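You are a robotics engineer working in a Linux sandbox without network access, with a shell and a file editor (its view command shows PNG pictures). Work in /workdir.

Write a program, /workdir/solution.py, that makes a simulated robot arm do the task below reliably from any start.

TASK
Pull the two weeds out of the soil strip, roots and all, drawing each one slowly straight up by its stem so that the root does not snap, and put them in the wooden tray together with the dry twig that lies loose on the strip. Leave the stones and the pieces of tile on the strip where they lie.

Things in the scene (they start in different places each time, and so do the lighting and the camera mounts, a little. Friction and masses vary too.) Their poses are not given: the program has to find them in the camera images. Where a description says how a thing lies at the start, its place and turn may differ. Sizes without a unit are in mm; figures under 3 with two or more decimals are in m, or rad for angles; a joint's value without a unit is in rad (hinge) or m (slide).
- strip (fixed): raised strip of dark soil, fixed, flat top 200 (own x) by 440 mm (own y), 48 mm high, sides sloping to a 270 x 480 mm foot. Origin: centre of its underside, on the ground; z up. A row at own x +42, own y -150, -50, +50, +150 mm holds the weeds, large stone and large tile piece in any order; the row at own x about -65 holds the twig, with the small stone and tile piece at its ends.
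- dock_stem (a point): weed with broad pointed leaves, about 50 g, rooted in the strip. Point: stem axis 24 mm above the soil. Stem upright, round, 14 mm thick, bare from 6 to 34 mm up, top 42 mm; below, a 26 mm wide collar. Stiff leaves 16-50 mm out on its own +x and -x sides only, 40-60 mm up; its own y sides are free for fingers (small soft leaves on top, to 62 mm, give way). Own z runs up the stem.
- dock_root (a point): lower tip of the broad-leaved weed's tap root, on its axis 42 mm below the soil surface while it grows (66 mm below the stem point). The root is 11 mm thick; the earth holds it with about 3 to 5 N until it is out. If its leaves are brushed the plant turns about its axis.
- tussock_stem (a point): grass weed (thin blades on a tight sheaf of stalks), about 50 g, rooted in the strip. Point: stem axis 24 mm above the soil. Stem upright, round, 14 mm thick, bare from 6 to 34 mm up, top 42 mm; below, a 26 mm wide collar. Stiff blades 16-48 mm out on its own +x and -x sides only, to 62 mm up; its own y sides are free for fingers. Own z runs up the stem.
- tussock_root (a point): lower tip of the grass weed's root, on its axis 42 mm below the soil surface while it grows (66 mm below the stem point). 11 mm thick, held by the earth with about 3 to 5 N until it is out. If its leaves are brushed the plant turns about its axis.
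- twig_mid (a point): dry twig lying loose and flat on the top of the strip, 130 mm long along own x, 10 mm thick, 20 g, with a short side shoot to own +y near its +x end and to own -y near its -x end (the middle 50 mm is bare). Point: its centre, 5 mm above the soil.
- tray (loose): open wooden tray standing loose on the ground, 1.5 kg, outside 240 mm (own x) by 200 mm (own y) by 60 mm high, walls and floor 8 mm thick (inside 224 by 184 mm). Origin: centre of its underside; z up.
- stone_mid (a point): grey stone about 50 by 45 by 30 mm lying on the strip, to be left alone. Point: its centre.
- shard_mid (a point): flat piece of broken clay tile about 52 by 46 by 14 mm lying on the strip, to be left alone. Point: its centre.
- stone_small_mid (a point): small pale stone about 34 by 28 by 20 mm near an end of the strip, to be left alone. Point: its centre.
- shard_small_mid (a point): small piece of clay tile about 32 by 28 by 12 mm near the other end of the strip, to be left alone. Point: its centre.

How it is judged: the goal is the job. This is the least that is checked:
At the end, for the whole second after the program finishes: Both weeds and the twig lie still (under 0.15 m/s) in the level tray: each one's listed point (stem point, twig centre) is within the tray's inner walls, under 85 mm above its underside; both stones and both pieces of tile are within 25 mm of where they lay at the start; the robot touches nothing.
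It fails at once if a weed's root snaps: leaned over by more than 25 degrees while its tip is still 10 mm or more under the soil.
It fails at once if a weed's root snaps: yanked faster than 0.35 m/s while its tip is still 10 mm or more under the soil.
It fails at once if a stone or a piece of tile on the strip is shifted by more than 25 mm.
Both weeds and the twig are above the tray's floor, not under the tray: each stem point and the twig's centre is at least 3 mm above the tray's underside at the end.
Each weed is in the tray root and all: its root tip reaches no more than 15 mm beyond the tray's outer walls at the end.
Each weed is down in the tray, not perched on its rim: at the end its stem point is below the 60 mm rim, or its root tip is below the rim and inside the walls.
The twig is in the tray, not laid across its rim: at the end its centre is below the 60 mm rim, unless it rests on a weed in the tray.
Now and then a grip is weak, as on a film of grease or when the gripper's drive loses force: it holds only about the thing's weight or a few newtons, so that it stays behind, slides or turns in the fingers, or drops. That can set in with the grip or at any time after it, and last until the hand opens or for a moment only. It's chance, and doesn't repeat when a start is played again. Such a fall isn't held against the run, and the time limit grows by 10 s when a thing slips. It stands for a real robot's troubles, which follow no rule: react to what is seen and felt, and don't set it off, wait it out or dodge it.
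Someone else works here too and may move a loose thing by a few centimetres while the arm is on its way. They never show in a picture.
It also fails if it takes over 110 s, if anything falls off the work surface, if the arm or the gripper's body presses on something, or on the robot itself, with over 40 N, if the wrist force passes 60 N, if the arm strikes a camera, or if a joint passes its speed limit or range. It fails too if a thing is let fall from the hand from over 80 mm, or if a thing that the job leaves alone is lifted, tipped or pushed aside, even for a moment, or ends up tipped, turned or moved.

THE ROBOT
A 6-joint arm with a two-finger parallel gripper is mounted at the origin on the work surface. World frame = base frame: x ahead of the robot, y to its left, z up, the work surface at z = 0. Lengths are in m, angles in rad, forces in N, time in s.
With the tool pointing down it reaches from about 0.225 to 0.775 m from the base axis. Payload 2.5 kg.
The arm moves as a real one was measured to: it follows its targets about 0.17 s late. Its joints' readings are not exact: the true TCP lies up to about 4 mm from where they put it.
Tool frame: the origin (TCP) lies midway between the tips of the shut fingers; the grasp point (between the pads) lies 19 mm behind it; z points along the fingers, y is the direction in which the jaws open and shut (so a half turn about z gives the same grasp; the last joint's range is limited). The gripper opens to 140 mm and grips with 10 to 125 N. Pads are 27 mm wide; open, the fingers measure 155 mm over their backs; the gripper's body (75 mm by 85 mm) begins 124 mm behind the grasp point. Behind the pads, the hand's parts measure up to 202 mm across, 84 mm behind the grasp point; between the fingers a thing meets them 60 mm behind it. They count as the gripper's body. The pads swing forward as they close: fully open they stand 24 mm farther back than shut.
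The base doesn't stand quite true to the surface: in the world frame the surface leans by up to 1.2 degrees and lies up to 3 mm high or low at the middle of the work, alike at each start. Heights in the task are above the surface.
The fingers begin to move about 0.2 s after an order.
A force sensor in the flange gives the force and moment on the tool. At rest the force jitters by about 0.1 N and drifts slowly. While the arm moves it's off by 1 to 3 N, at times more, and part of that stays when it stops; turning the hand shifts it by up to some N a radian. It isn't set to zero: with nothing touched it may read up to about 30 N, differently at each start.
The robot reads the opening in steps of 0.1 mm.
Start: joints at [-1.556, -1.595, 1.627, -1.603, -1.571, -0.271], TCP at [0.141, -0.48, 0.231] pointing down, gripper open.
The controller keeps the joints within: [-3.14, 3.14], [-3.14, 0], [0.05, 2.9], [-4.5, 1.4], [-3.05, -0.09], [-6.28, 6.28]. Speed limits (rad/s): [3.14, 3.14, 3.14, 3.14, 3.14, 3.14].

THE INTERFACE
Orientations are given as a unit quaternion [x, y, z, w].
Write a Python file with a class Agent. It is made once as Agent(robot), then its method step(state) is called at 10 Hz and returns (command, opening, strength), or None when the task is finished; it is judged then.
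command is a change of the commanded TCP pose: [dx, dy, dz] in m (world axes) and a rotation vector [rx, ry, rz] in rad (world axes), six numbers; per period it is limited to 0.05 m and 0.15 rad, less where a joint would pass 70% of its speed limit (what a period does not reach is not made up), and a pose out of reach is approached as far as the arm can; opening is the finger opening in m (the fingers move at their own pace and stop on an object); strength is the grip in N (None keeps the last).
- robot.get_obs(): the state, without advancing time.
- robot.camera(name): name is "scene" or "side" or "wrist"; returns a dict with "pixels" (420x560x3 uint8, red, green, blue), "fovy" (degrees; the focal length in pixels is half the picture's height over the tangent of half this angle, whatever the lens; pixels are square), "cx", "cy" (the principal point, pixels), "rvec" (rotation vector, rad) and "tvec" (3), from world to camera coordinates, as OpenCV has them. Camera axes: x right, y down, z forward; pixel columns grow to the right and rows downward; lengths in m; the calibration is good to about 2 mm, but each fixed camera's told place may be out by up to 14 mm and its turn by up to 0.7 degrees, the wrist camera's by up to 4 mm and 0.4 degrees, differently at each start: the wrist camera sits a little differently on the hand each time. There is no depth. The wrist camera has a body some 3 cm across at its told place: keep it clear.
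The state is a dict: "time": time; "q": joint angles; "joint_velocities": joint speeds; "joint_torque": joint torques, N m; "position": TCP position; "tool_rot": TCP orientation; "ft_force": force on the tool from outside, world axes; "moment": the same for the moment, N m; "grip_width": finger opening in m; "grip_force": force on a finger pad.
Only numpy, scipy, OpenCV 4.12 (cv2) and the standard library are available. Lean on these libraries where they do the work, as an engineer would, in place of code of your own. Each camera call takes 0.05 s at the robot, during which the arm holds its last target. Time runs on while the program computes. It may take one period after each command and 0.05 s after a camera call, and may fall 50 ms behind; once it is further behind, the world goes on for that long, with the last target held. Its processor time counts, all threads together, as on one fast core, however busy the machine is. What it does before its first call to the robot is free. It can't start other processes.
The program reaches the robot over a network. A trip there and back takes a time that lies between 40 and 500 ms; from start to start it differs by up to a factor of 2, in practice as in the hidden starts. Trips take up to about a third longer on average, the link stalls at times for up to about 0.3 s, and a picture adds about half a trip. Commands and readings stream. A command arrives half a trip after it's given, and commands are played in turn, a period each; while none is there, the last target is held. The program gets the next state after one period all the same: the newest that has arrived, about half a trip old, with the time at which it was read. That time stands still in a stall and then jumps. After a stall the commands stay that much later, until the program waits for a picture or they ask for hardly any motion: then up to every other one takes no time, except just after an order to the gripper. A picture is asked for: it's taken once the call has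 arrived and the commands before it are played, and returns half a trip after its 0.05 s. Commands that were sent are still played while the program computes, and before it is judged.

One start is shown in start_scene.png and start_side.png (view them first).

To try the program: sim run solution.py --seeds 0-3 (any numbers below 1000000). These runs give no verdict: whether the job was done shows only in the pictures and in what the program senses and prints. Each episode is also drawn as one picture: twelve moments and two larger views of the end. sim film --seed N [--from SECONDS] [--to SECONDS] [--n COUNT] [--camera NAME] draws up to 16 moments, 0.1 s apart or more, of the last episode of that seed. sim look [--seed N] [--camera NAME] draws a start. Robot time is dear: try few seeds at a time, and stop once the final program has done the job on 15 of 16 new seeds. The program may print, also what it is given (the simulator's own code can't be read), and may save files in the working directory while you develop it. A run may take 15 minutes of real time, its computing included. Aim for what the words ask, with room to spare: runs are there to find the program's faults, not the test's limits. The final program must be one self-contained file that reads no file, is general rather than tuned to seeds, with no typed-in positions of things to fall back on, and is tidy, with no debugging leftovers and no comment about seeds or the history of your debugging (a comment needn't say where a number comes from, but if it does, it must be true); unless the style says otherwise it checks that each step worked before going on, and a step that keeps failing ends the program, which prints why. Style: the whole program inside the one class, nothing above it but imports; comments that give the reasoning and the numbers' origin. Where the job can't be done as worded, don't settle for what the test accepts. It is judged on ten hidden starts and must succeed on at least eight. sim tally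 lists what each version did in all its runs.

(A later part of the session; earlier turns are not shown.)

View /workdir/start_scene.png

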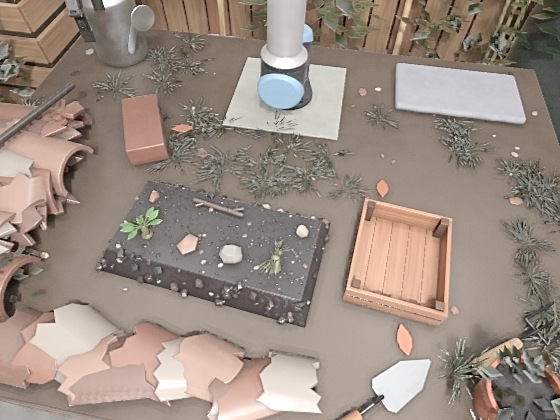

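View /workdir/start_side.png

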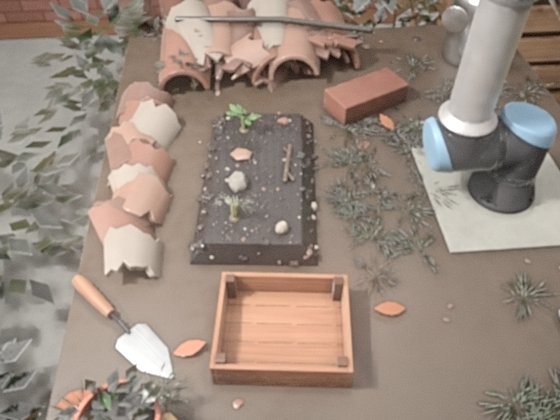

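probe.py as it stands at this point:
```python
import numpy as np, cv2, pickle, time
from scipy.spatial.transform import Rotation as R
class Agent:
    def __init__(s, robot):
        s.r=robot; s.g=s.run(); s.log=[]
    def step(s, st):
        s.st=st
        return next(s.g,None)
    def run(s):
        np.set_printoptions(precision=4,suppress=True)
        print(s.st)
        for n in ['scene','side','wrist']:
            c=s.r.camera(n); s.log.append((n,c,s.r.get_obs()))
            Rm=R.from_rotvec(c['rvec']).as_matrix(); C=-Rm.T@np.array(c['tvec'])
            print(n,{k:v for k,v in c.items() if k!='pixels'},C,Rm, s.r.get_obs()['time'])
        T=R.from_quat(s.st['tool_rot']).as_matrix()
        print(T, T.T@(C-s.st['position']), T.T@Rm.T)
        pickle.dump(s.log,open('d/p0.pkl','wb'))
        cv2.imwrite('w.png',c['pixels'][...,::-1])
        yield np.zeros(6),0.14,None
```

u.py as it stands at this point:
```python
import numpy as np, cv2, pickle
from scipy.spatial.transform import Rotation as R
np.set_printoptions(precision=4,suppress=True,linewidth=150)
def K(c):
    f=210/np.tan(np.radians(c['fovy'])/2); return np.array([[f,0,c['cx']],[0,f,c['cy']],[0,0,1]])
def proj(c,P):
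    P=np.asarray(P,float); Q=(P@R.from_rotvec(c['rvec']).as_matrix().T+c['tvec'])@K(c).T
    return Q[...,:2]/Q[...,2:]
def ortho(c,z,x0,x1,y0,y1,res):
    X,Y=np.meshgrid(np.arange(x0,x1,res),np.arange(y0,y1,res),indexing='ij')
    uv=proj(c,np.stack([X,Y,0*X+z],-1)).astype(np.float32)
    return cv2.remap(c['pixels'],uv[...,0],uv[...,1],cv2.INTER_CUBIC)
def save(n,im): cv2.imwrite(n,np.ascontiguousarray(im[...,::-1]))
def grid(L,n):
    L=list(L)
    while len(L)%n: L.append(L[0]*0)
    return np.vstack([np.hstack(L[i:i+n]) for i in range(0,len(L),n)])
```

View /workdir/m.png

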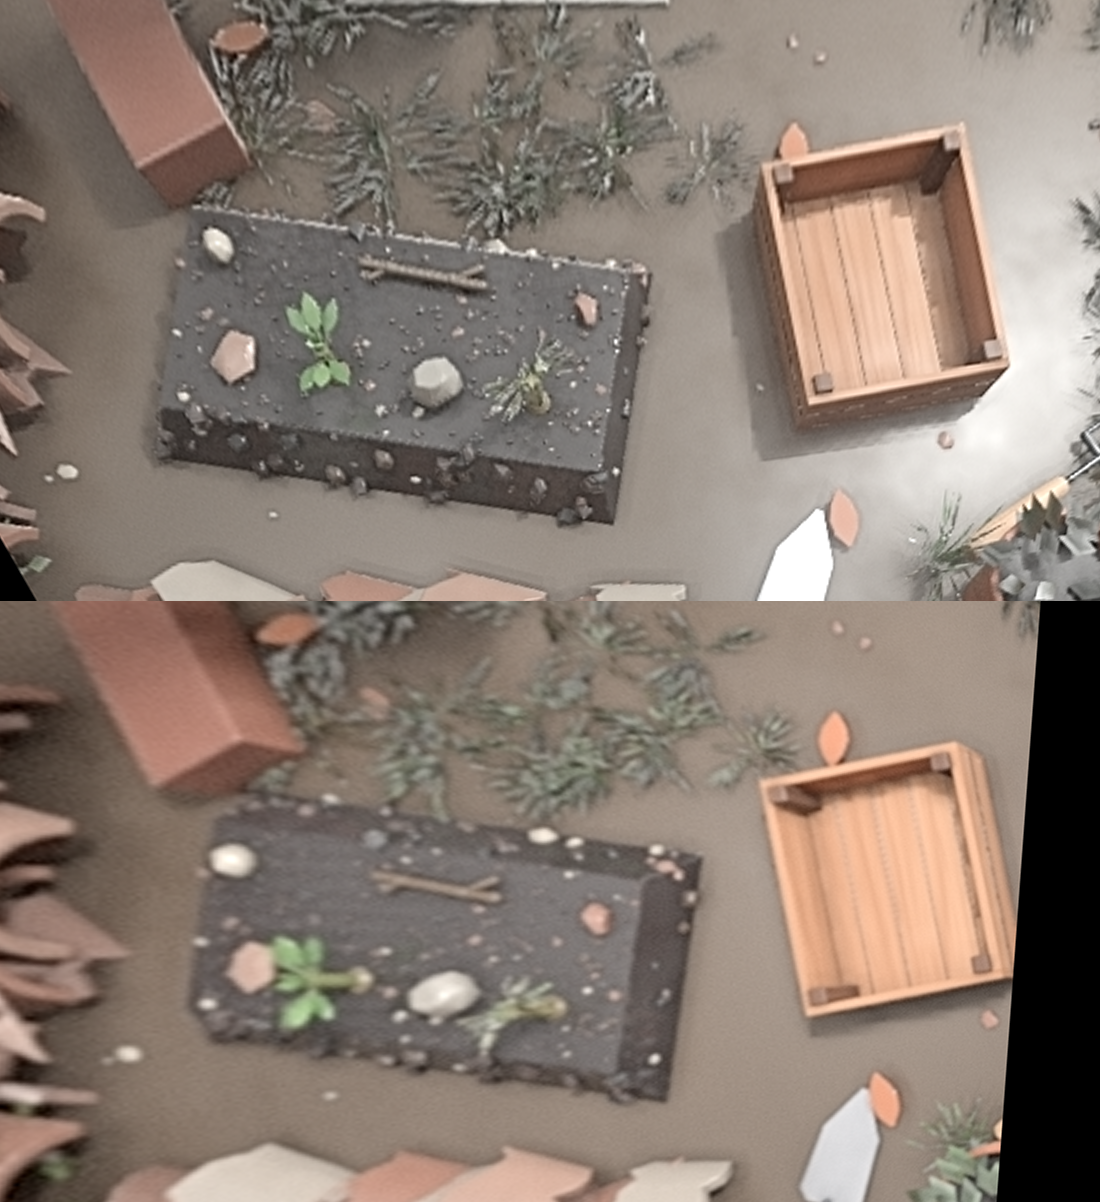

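```bash
cd /workdir; cat > probe.py <<'E'
import numpy as np, cv2, pickle, time, os
from scipy.spatial.transform import Rotation as R
class Agent:
    def __init__(s, robot):
        s.r=robot; s.g=s.run(); s.log=[]; s.op=0.14; s.tr=[]
    def step(s, st):
        s.st=st
        o=next(s.g,None)
        if o is not None: s.tr.append((st,s.p.copy(),s.op))
        return o
    def down(s,yaw): return R.from_euler('z',yaw)*R.from_euler('x',np.pi)
    def move(s,p,rot,v=0.35):
        p=np.array(p,float); d=p-s.p; w=(rot*s.R.inv()).as_rotvec()
        n=int(np.ceil(max(np.linalg.norm(d)/v,np.linalg.norm(w)/1.2)*15))+1
        u=np.diff((1-np.cos(np.linspace(0,np.pi,n+1)))/2)
        for k in u:
            s.p=s.p+d*k; s.R=R.from_rotvec(w*k)*s.R
            yield np.r_[d*k,w*k],s.op,None
    def wait(s,n):
        for i in range(n): yield np.zeros(6),s.op,None
    def shot(s,n='wrist'):
        c=s.r.camera(n); o=s.r.get_obs(); s.log.append((n,c,o,s.p.copy()))
        if n=='wrist': print(round(o['time'],2),(o['position']-s.p)*1000,o['grip_width'],o['ft_force'])
    def run(s):
        np.set_printoptions(precision=2,suppress=True)
        s.p=s.st['position'].copy(); s.R=R.from_quat(s.st['tool_rot'])
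        s.shot('scene'); s.shot('side')
        for p in [(0.46,-0.24,0.23),(0.46,-0.09,0.23),(0.46,0.06,0.23),(0.42,0.37,0.25),(0.50,0.12,0.15),(0.50,0.02,0.15),(0.50,-0.08,0.15),(0.50,-0.18,0.15),(0.50,-0.28,0.15)]:
            yield from s.move(p,s.down(0)); yield from s.wait(4); s.shot()
        for op in (0.06,0.03,0.0):
            s.op=op; yield from s.wait(12); s.shot()
        yield from s.move((0.5,-0.1,0.2),s.down(1.5)); yield from s.wait(4); s.shot()
        i=0
        while os.path.exists(f'd/a{i}.pkl'): i+=1
        pickle.dump((s.log,s.tr),open(f'd/a{i}.pkl','wb'))
E
sim run probe.py --seeds 0; python3 -c "
from u import *
L,T=pickle.load(open('d/a0.pkl','rb'))
save('m.png',grid([l[1]['pixels'] for l in L[2:14]],3))"
```

View /workdir/m.png

```text
seed 0: ran (23.62 s)
  peaks (forces smoothed over 0.04 s; joint_speed as a share of its limit): {'wrist_N': 1.2, 'joint_speed': 0.3}
  printed:
    2.99 [-0.02 -0.01 -0.  ] 0.14003000000000002 [-3.15  2.62 -9.98]
    4.45 [ 0.01 -0.05  0.01] 0.14003000000000002 [ -2.57   2.77 -10.05]
    5.91 [ 0.01 -0.04 -0.  ] 0.14003000000000002 [-2.79  2.72 -9.94]
    8.07 [ 0.   -0.03 -0.01] 0.14003000000000002 [-1.95  3.14 -9.75]
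    10.13 [-0.01  0.03  0.  ] 0.14003000000000002 [-2.7   2.71 -9.  ]
    11.39 [0.   0.05 0.  ] 0.14003000000000002 [-3.5   3.05 -9.9 ]
    12.65 [-0.    0.05 -0.  ] 0.14003000000000002 [-2.54  3.71 -9.32]
    13.9 [ 0.    0.05 -0.  ] 0.14003000000000002 [-2.66  3.12 -9.57]
    15.17 [-0.    0.04 -0.01] 0.14003000000000002 [-3.18  3.31 -9.37]
    16.68 [0. 0. 0.] 0.05995 [-2.76  3.17 -9.37]
    18.13 [0. 0. 0.] 0.03003 [-2.89  3.27 -9.15]
    19.59 [ 0. -0.  0.] 0.0 [-2.96  3.14 -9.61]
    22.25 [ 0.   -0.   -0.01] 0.0 [-1.15 -4.62 -9.72]
seed 0 drawn, picture: /workdir/pics/film_2_0.png
1 run
```

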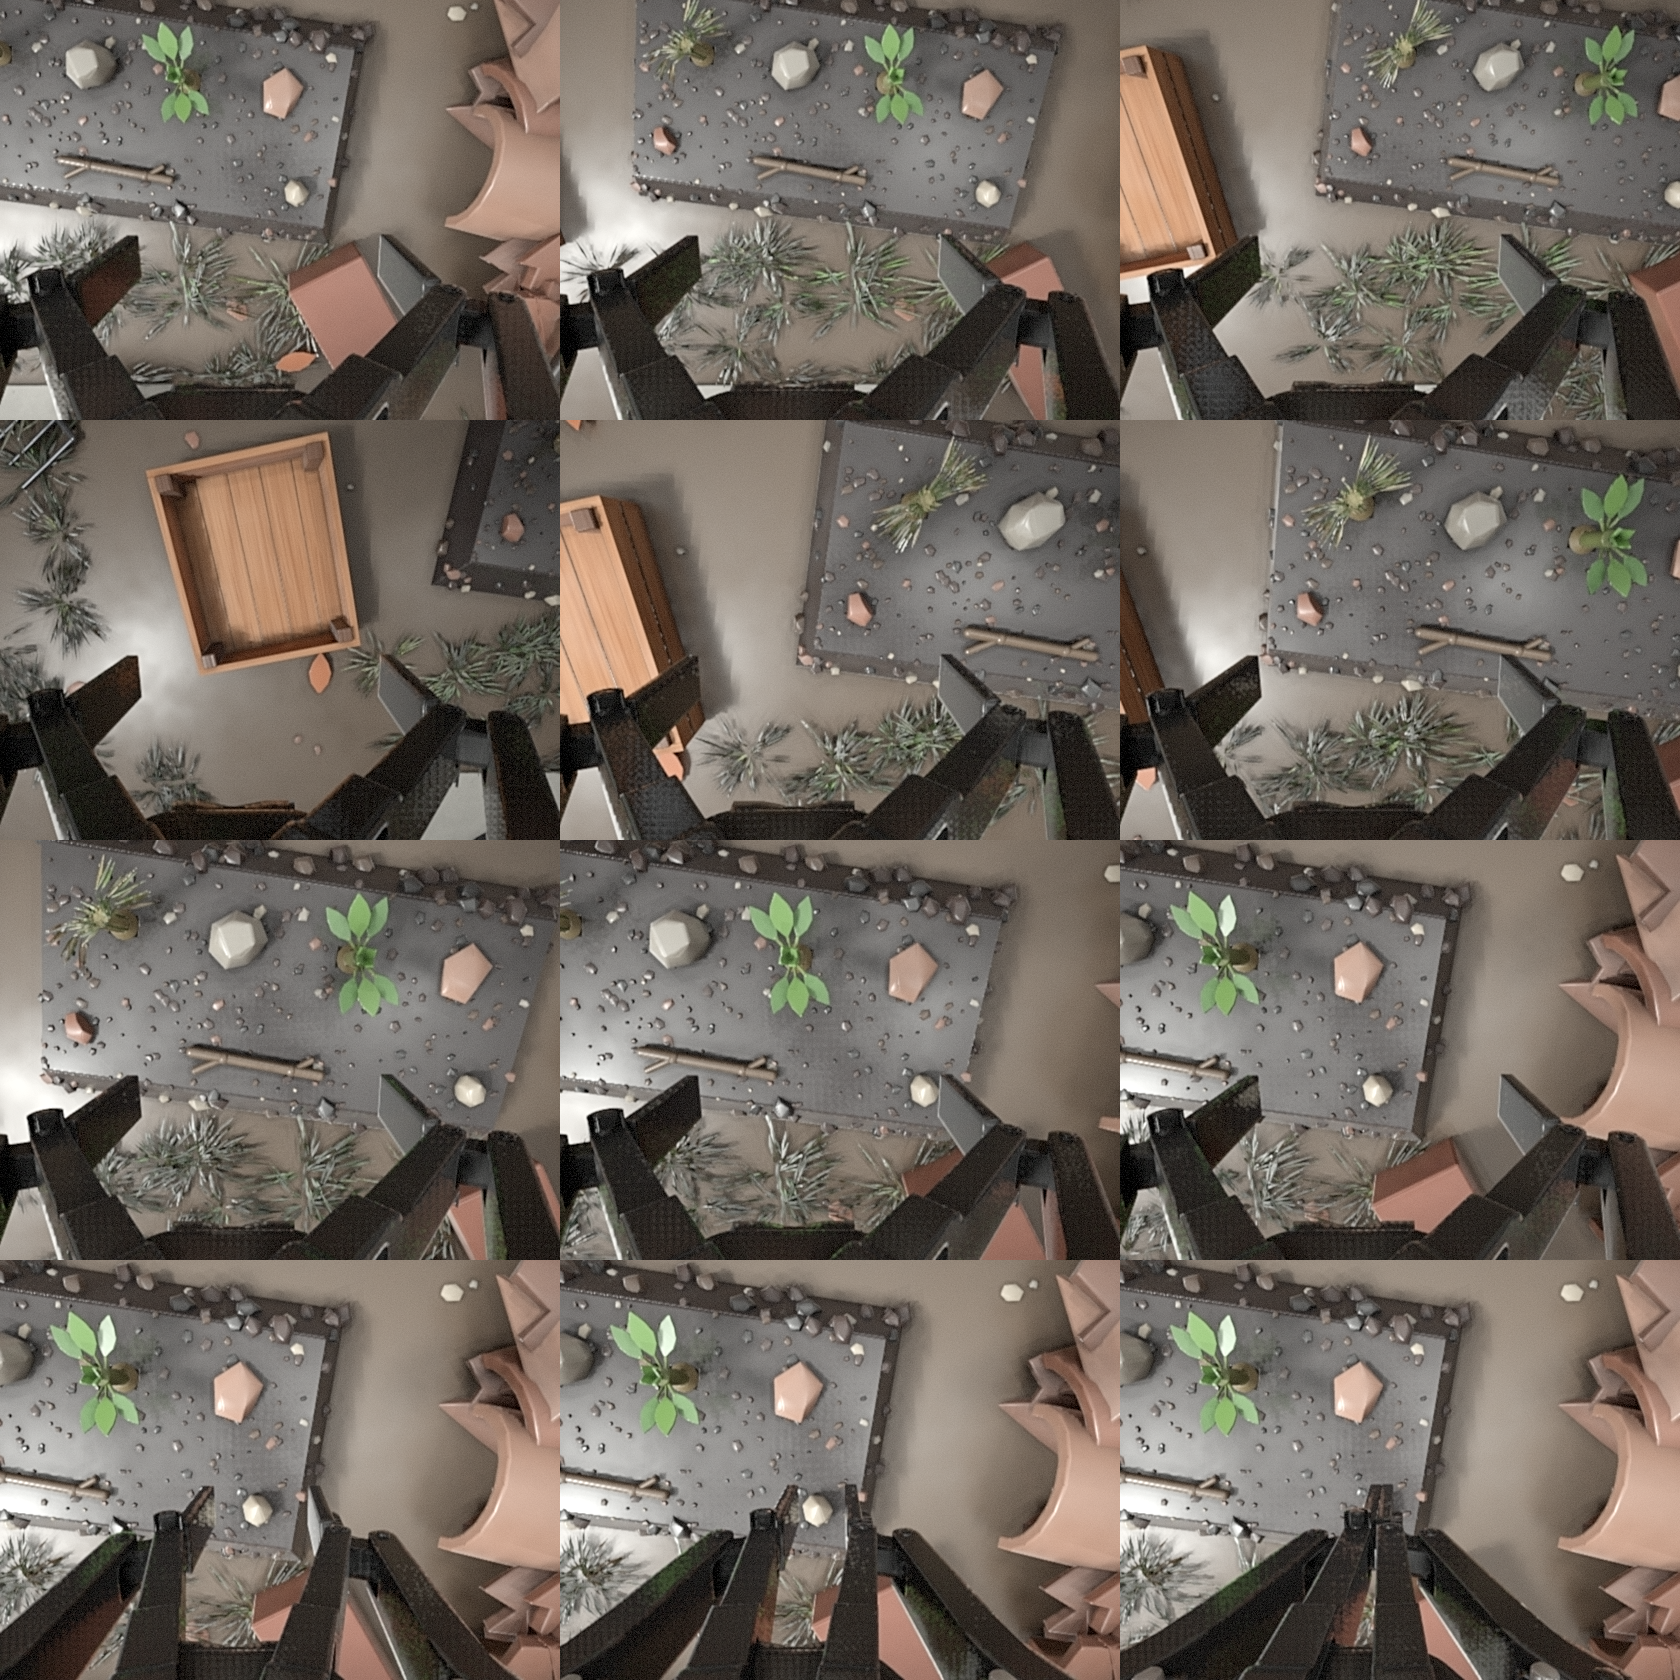

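```bash
cd /workdir; python3 - <<'E'
s=open('probe.py').read()
s=s.replace("(0.46,-0.24,0.23),(0.46,-0.09,0.23),(0.46,0.06,0.23),(0.42,0.37,0.25),(0.50,0.12,0.15),(0.50,0.02,0.15),(0.50,-0.08,0.15),(0.50,-0.18,0.15),(0.50,-0.28,0.15)","(0.48,-0.22,0.21),(0.48,-0.09,0.21),(0.48,0.04,0.21),(0.42,0.37,0.25),(0.50,0.12,0.15),(0.50,0.02,0.15),(0.50,-0.08,0.15),(0.50,-0.18,0.15),(0.50,-0.28,0.15)")
s=s.replace("(0.06,0.03,0.0)","(0.05,)").replace("        yield from s.move((0.5,-0.1,0.2),s.down(1.5)); yield from s.wait(4); s.shot()\n","")
s=s.replace("""        i=0
        while os.path.exists(f'd/a{i}.pkl'): i+=1
""","        i=int(abs(s.log[0][1]['tvec'][0])*1e6); print(i)\n").replace("if n=='wrist': print","if 0: print")
open('probe.py','w').write(s)
E
sim run probe.py --seeds 1-4; python3 -c "
from u import *
import glob
o=[]
for f in sorted(glob.glob('d/a*.pkl')):
  L,T=pickle.load(open(f,'rb'))
  o+=[L[i][1]['pixels'][:260] for i in (3,5,8)]
save('m.png',grid(o,3))"
```

View /workdir/m.png

```text
seed 1: ran (19.32 s)
  peaks (forces smoothed over 0.04 s; joint_speed as a share of its limit): {'wrist_N': 1.24, 'joint_speed': 0.23}
  printed:
    32302
seed 2: ran (18.65 s)
  peaks (forces smoothed over 0.04 s; joint_speed as a share of its limit): {'wrist_N': 1.24, 'joint_speed': 0.23}
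  printed:
    804
seed 3: ran (17.72 s)
  peaks (forces smoothed over 0.04 s; joint_speed as a share of its limit): {'wrist_N': 1.24, 'joint_speed': 0.23}; upsets: ['tray was moved 25 mm at 6.9 s']
  printed:
    45874
seed 4: ran (17.65 s)
  peaks (forces smoothed over 0.04 s; joint_speed as a share of its limit): {'wrist_N': 1.23, 'joint_speed': 0.23}
  printed:
    22888
seed 1 drawn, picture: /workdir/pics/film_6_1.png
seed 2 drawn, picture: /workdir/pics/film_6_2.png
seed 3 drawn, picture: /workdir/pics/film_6_3.png
seed 4 drawn, picture: /workdir/pics/film_6_4.png
4 run
```

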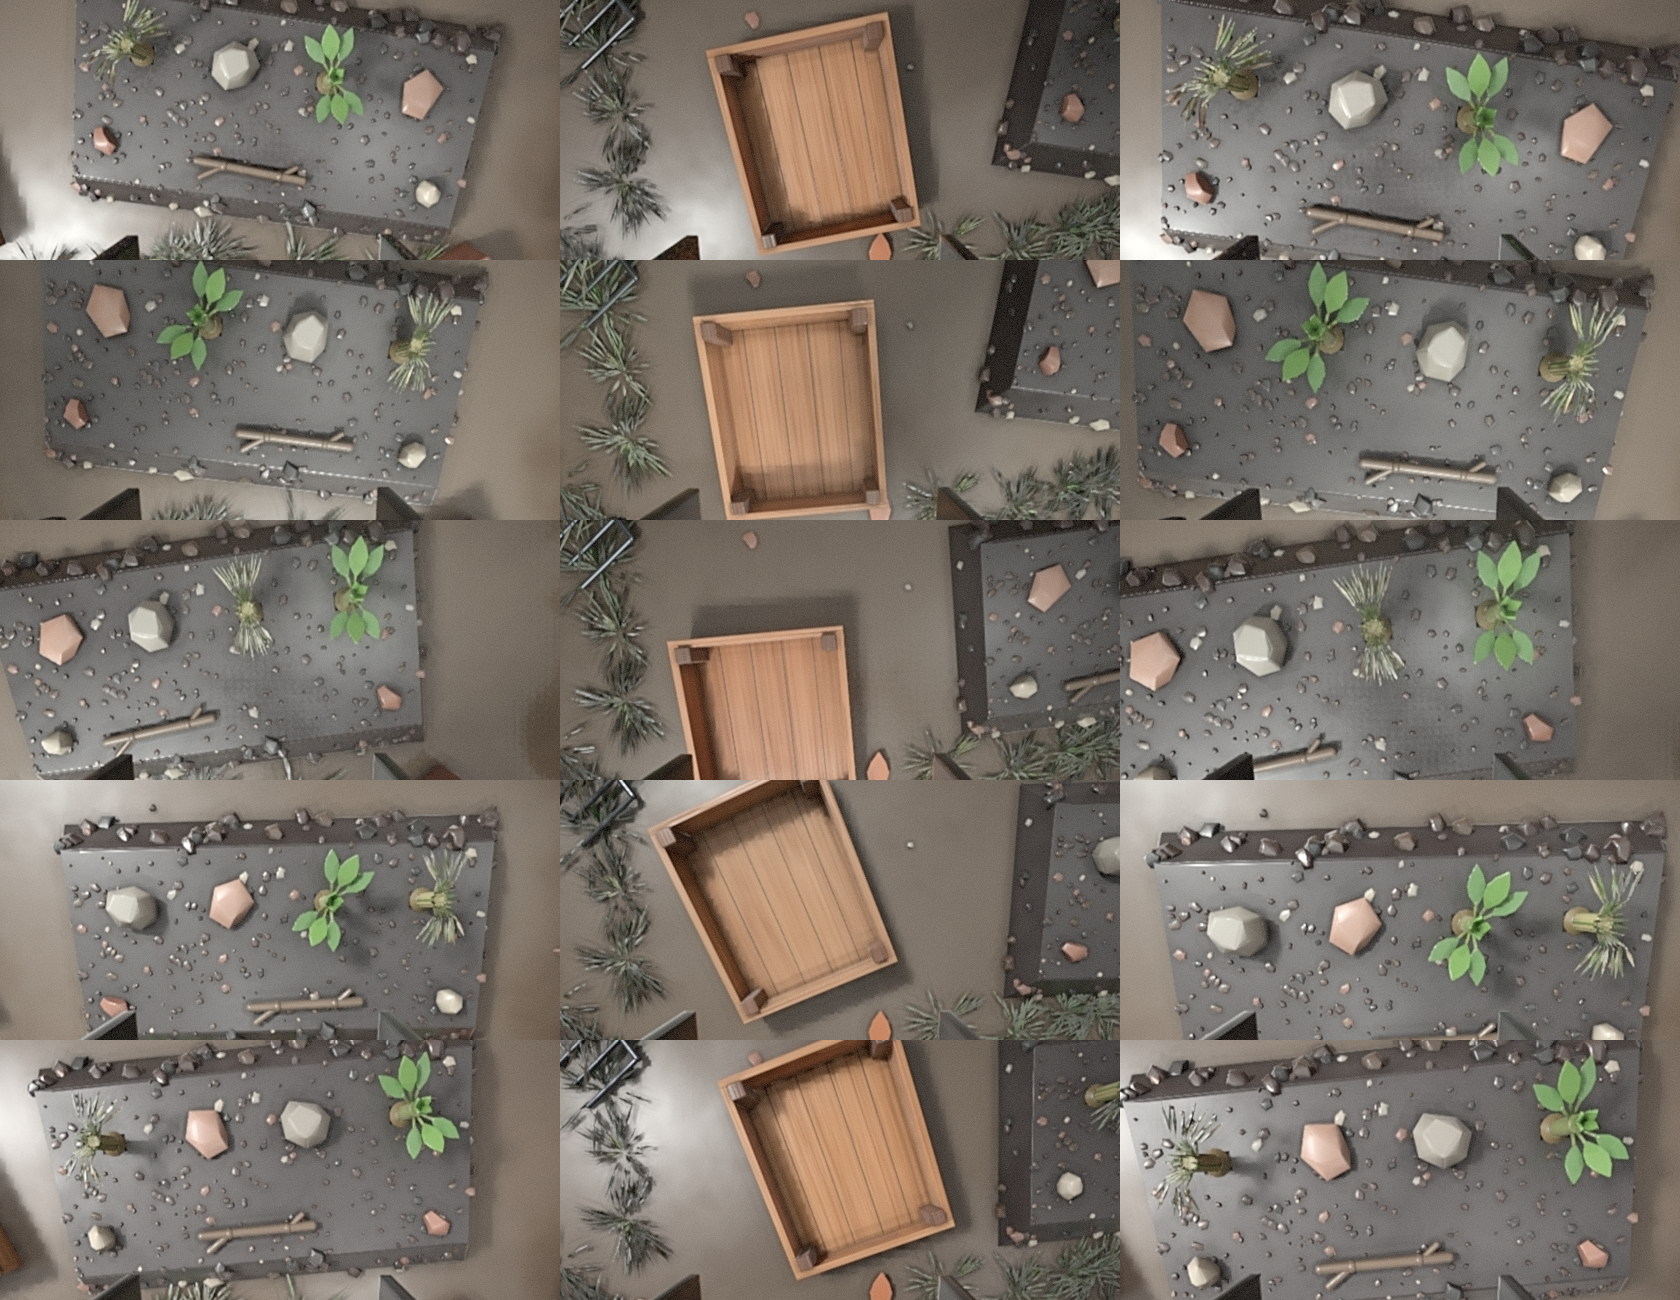

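```bash
cd /workdir; python3 -c "
from u import *
import glob
o=[]
for f in sorted(glob.glob('d/a*.pkl')):
  L,T=pickle.load(open(f,'rb'))
  im=L[3][1]['pixels'][:260]
  lab=cv2.cvtColor(im.astype(np.float32)/255,cv2.COLOR_RGB2Lab)
  lab=cv2.GaussianBlur(lab,(0,0),1)
  g=lambda a:cv2.applyColorMap(np.clip(a,0,255).astype(np.uint8),cv2.COLORMAP_TURBO)[...,::-1]
  o+=[im,g(128+lab[...,1]*8),g(64+lab[...,2]*8)]
save('m.png',grid(o,3))
L,T=pickle.load(open('d/a0.pkl','rb'))
z=lambda i,x,y:cv2.resize(L[i][1]['pixels'][y:y+140,x:x+140],None,fx=4,fy=4,interpolation=cv2.INTER_CUBIC)
save('m2.png',grid([z(6,300,10),z(7,170,10),z(8,40,0),z(8,290,40),z(9,160,40),z(10,40,40),z(11,180,200),z(11,250,200),z(13,190,200)],3))
"
```

View /workdir/m.png

View /workdir/m2.png

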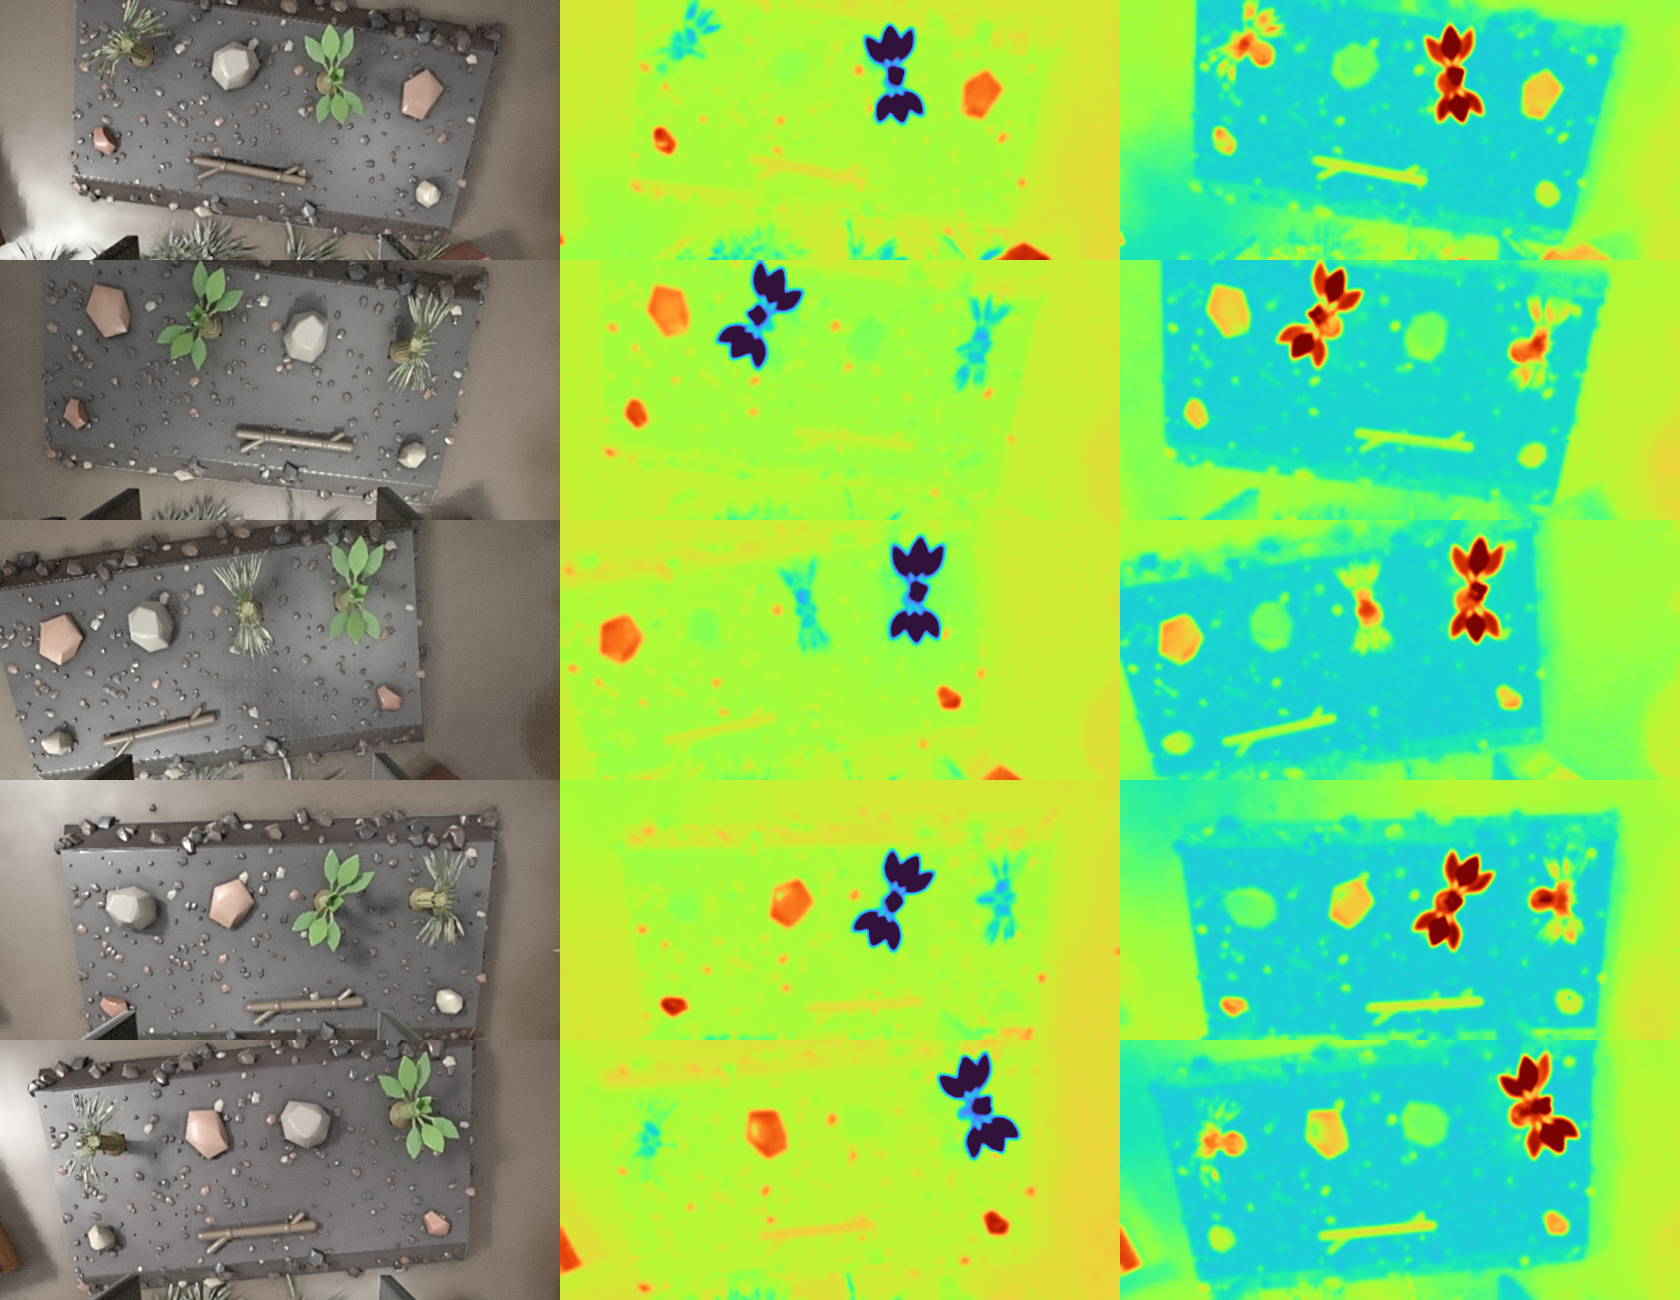

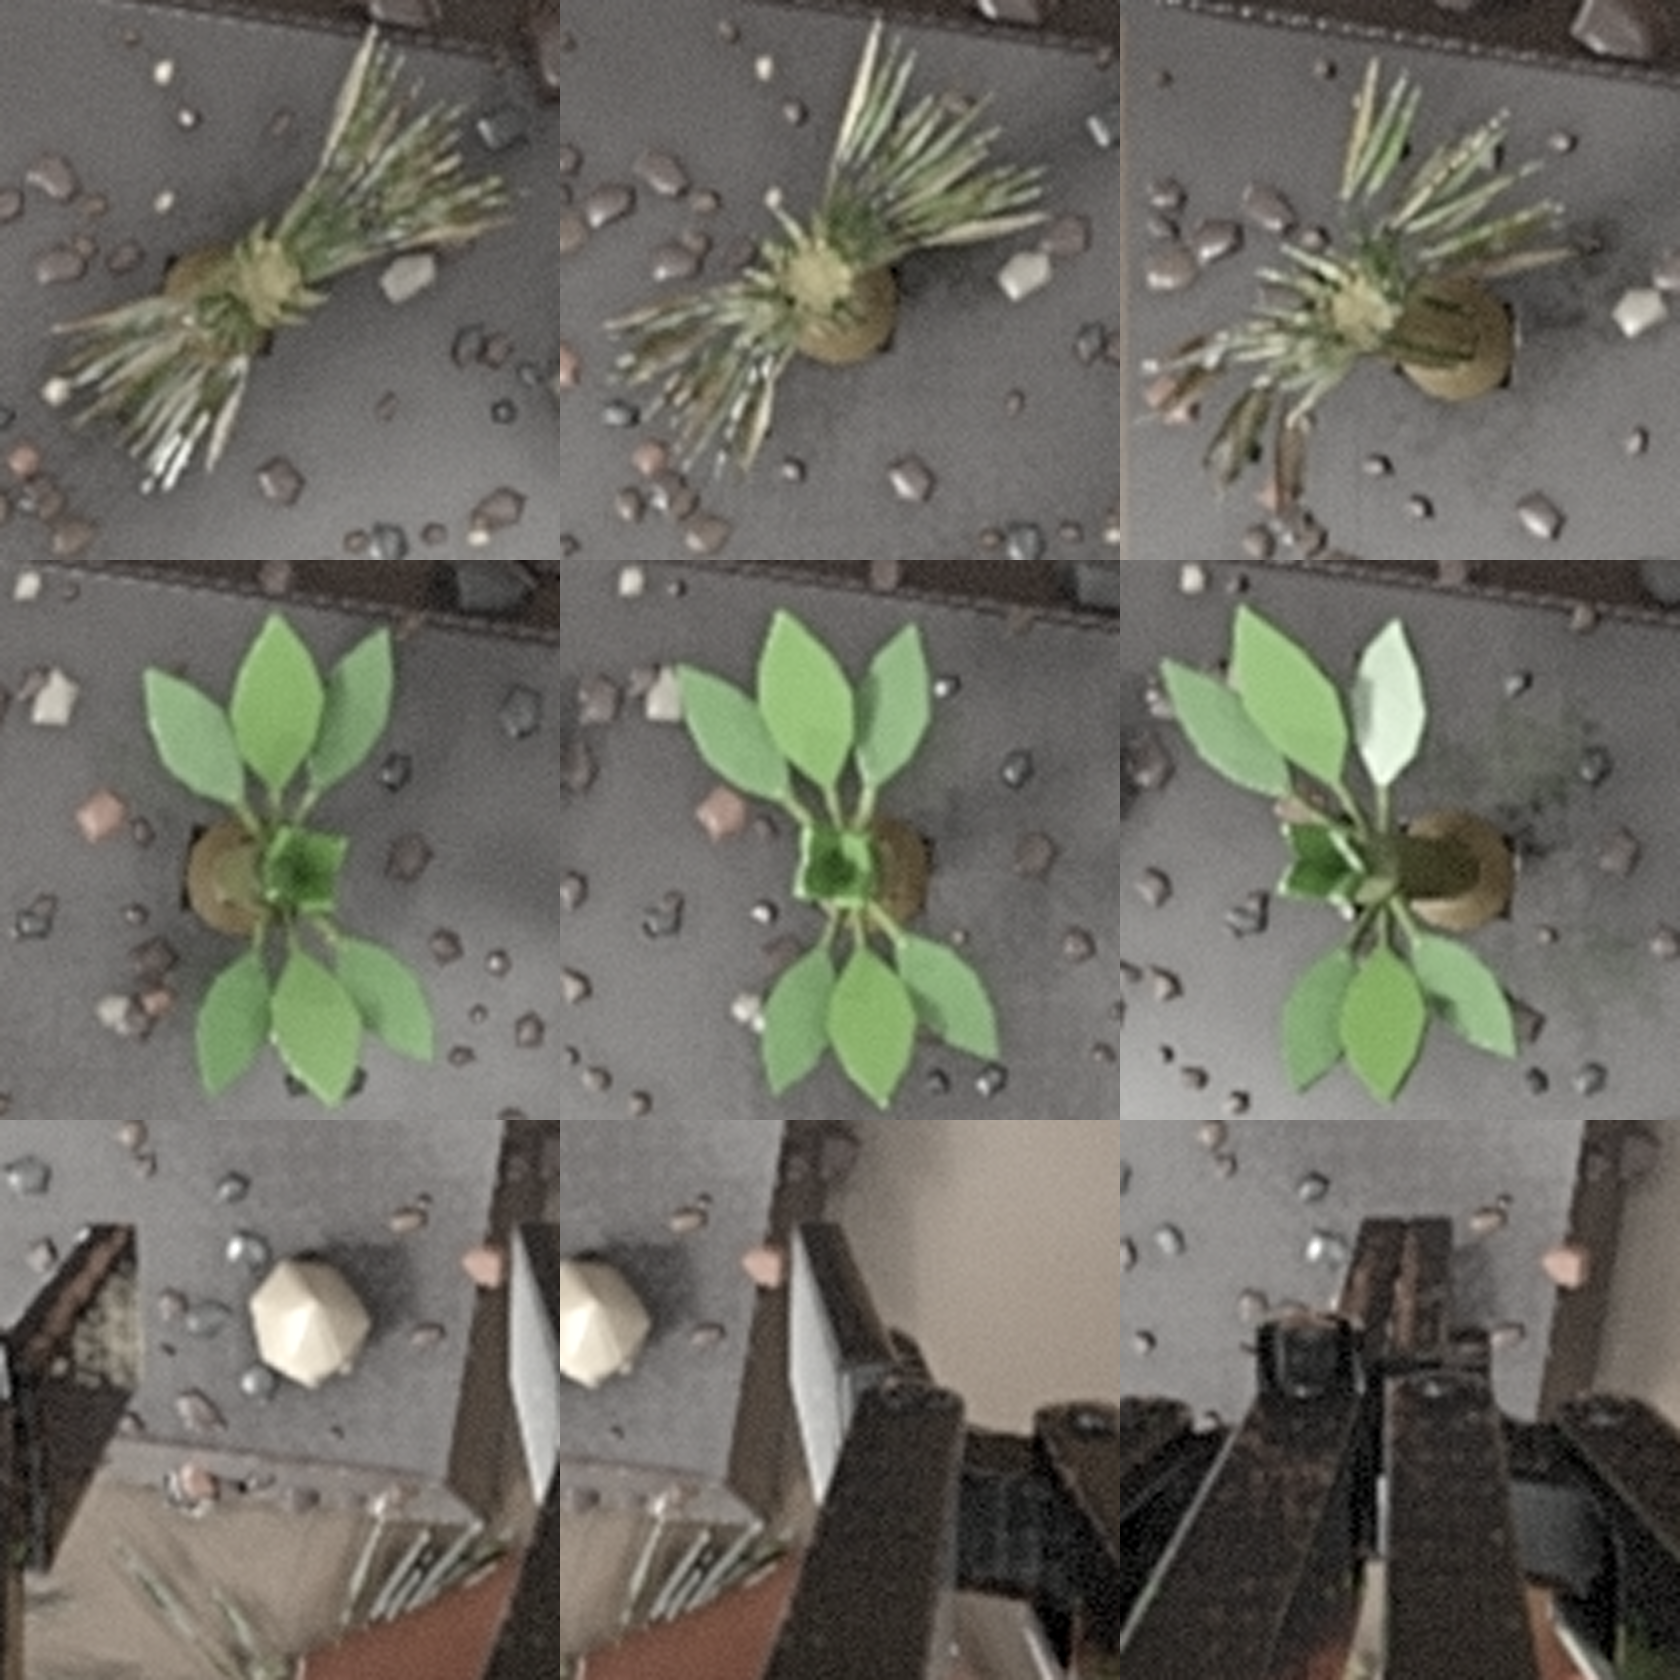

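```bash
cd /workdir; cat > t1.py <<'E'
from u import *
import glob
o=[];o2=[]
for f in sorted(glob.glob('d/a*.pkl')):
  L,T=pickle.load(open(f,'rb'))
  n,c,ob,p=L[11]
  Rm=R.from_rotvec(c['rvec']).as_matrix(); C=-Rm.T@c['tvec']; Tm=R.from_quat(ob['tool_rot']).as_matrix()
  print(f,Tm.T@(C-ob['position']),R.from_matrix(Tm.T@Rm.T).as_rotvec(),c['fovy'],c['cx'],c['cy'],ob['grip_width'])
  w=ob['grip_width']/2
  P=np.array([[x,y,-0.002] for x in(0.0135,-0.0135) for y in (-w,w)])@Tm.T+ob['position']
  im=cv2.resize(c['pixels'][200:300,190:330],None,fx=4,fy=4,interpolation=cv2.INTER_CUBIC)
  for q in proj(c,P): cv2.circle(im,tuple(((q-[190,200]+.5)*4).astype(int)),2,(255,0,0),-1)
  o.append(im)
  # stereo
  for i,j in ((2,3),(3,4),(7,8),(8,9)):
    a,b=[cv2.cvtColor(ortho(L[k][1],0.048,0.40,0.68,-0.35,0.18,0.001),cv2.COLOR_RGB2GRAY) for k in (i,j)]
    hp=lambda g:np.clip(128+2*(cv2.GaussianBlur(g.astype(np.float32),(0,0),.8)-cv2.GaussianBlur(g.astype(np.float32),(0,0),5)),0,255).astype(np.uint8)
    a,b=hp(a),hp(b)
    m=np.zeros_like(a); m[50:210,70:450]=1
    p0=cv2.goodFeaturesToTrack(a,300,0.02,7,mask=m)
    p1,st,er=cv2.calcOpticalFlowPyrLK(a,b,p0,None,winSize=(15,15),maxLevel=1)
    ok=(st[:,0]==1)&(er[:,0]<12)
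    p0=p0[ok,0];p1=p1[ok,0]
    W=lambda p:np.c_[0.4+p[:,1]*.001,-0.35+p[:,0]*.001,0*p[:,0]+.048]
    Ps=[K(L[k][1])@np.c_[R.from_rotvec(L[k][1]['rvec']).as_matrix(),L[k][1]['tvec']] for k in (i,j)]
    X=cv2.triangulatePoints(*Ps,proj(L[i][1],W(p0)).T,proj(L[j][1],W(p1)).T); X=(X[:3]/X[3]).T
    from scipy.optimize import least_squares
    A=np.c_[np.ones(len(X)),X[:,0]-.53,X[:,1]+.09]
    r=least_squares(lambda v:A@v-X[:,2],[np.median(X[:,2]),0,0],loss='cauchy',f_scale=.001)
    print('  ',i,j,len(X),r.x*[1000,57.3,57.3],np.median(abs(r.fun))*1000,np.median(p1-p0,0))
  bs=[]
  for k in (2,3,4):
    lab=cv2.cvtColor(ortho(L[k][1],0.052,0.40,0.68,-0.35,0.18,0.001).astype(np.float32)/255,cv2.COLOR_RGB2Lab)
    bs.append(np.where(lab[...,0]==0,99,lab[...,2]))
  g=lambda a:cv2.applyColorMap(np.clip(a,0,255).astype(np.uint8),cv2.COLORMAP_TURBO)[...,::-1]
  o2+=[g(64+8*np.min(bs,0)),g(64+8*np.min([bs[0],bs[2]],0)),ortho(L[3][1],0.10,0.40,0.68,-0.35,0.18,0.001)]
save('m.png',grid(o,3));save('m2.png',grid(o2,3))
E
python3 t1.py
```

View /workdir/m.png

View /workdir/m2.png

```text
d/a0.pkl [ 0.0694  0.0143 -0.2251] [-0.1685 -0.167   1.5651] 61.02817227131071 281.37383514128845 206.1243309204716 0.05995
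   2 3 88 [52.4119  1.1103  1.0713] 0.9212484767775129 [-1.9514 -0.8909]
   3 4 107 [49.7633  0.8896  0.8346] 1.1927029778315488 [-0.9269 -0.9574]
   7 8 92 [50.0618  0.4645  1.0901] 1.3338817731264052 [1.0199 0.4006]
   8 9 89 [52.1659  0.5118  0.8553] 0.9183699889394603 [1.4715 0.4397]
d/a22888.pkl [ 0.0694  0.0143 -0.2251] [-0.1685 -0.167   1.5651] 61.02817227131071 281.37383514128845 206.1243309204716 0.050050000000000004
   2 3 123 [47.012   0.5097  0.471 ] 1.2203559823625796 [ 0.2998 -0.5675]
   3 4 134 [45.6249  0.1718  0.5979] 1.2161494552002001 [ 0.5978 -0.6528]
   7 8 127 [46.3239  0.2006  0.444 ] 1.013446271408376 [-0.4611  0.4059]
   8 9 109 [46.9658  0.0674  0.5331] 0.8373590176271734 [-0.3405  0.3999]
d/a32302.pkl [ 0.0694  0.0143 -0.2251] [-0.1685 -0.167   1.5651] 61.02817227131071 281.37383514128845 206.1243309204716 0.050050000000000004
   2 3 107 [50.3018  0.4418  0.6397] 1.3614624462416833 [-0.7599 -0.6852]
   3 4 122 [49.4974  0.2022  0.4965] 1.2922481744377865 [-0.6232 -0.7824]
   7 8 107 [49.8424  0.3846  0.2863] 0.8304888720176012 [0.5974 0.4803]
   8 9 86 [50.6388  1.0906  0.3588] 1.0554490858314634 [0.9267 0.4219]
d/a45874.pkl [ 0.0694  0.0143 -0.2251] [-0.1685 -0.167   1.5651] 61.02817227131071 281.37383514128845 206.1243309204716 0.050050000000000004
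   2 3 102 [52.7797  1.095   0.461 ] 0.7353844118424095 [-1.4364 -1.0898]
   3 4 118 [51.1494  0.9573  0.5894] 0.9339175313220344 [-1.0909 -1.2603]
   7 8 112 [51.4862  0.7324  0.4504] 0.8924112486499263 [1.1687 0.8109]
   8 9 89 [52.2364  1.1878  0.4857] 0.5392337753446428 [1.2203 0.6959]
d/a804.pkl [ 0.0694  0.0143 -0.2251] [-0.1685 -0.167   1.5651] 61.02817227131071 281.37383514128845 206.1243309204716 0.050050000000000004
   2 3 82 [50.1492  1.0416  0.2842] 0.9809613466293144 [-0.607  -1.5726]
   3 4 118 [49.5279  0.6318  0.2026] 1.166542709845824 [-0.5577 -1.6431]
   7 8 109 [49.8623  0.0803 -0.0895] 1.1363592269388045 [0.6029 1.1582]
   8 9 98 [50.1235  0.9391 -0.0446] 0.9906823022303689 [0.6058 1.1984]
```

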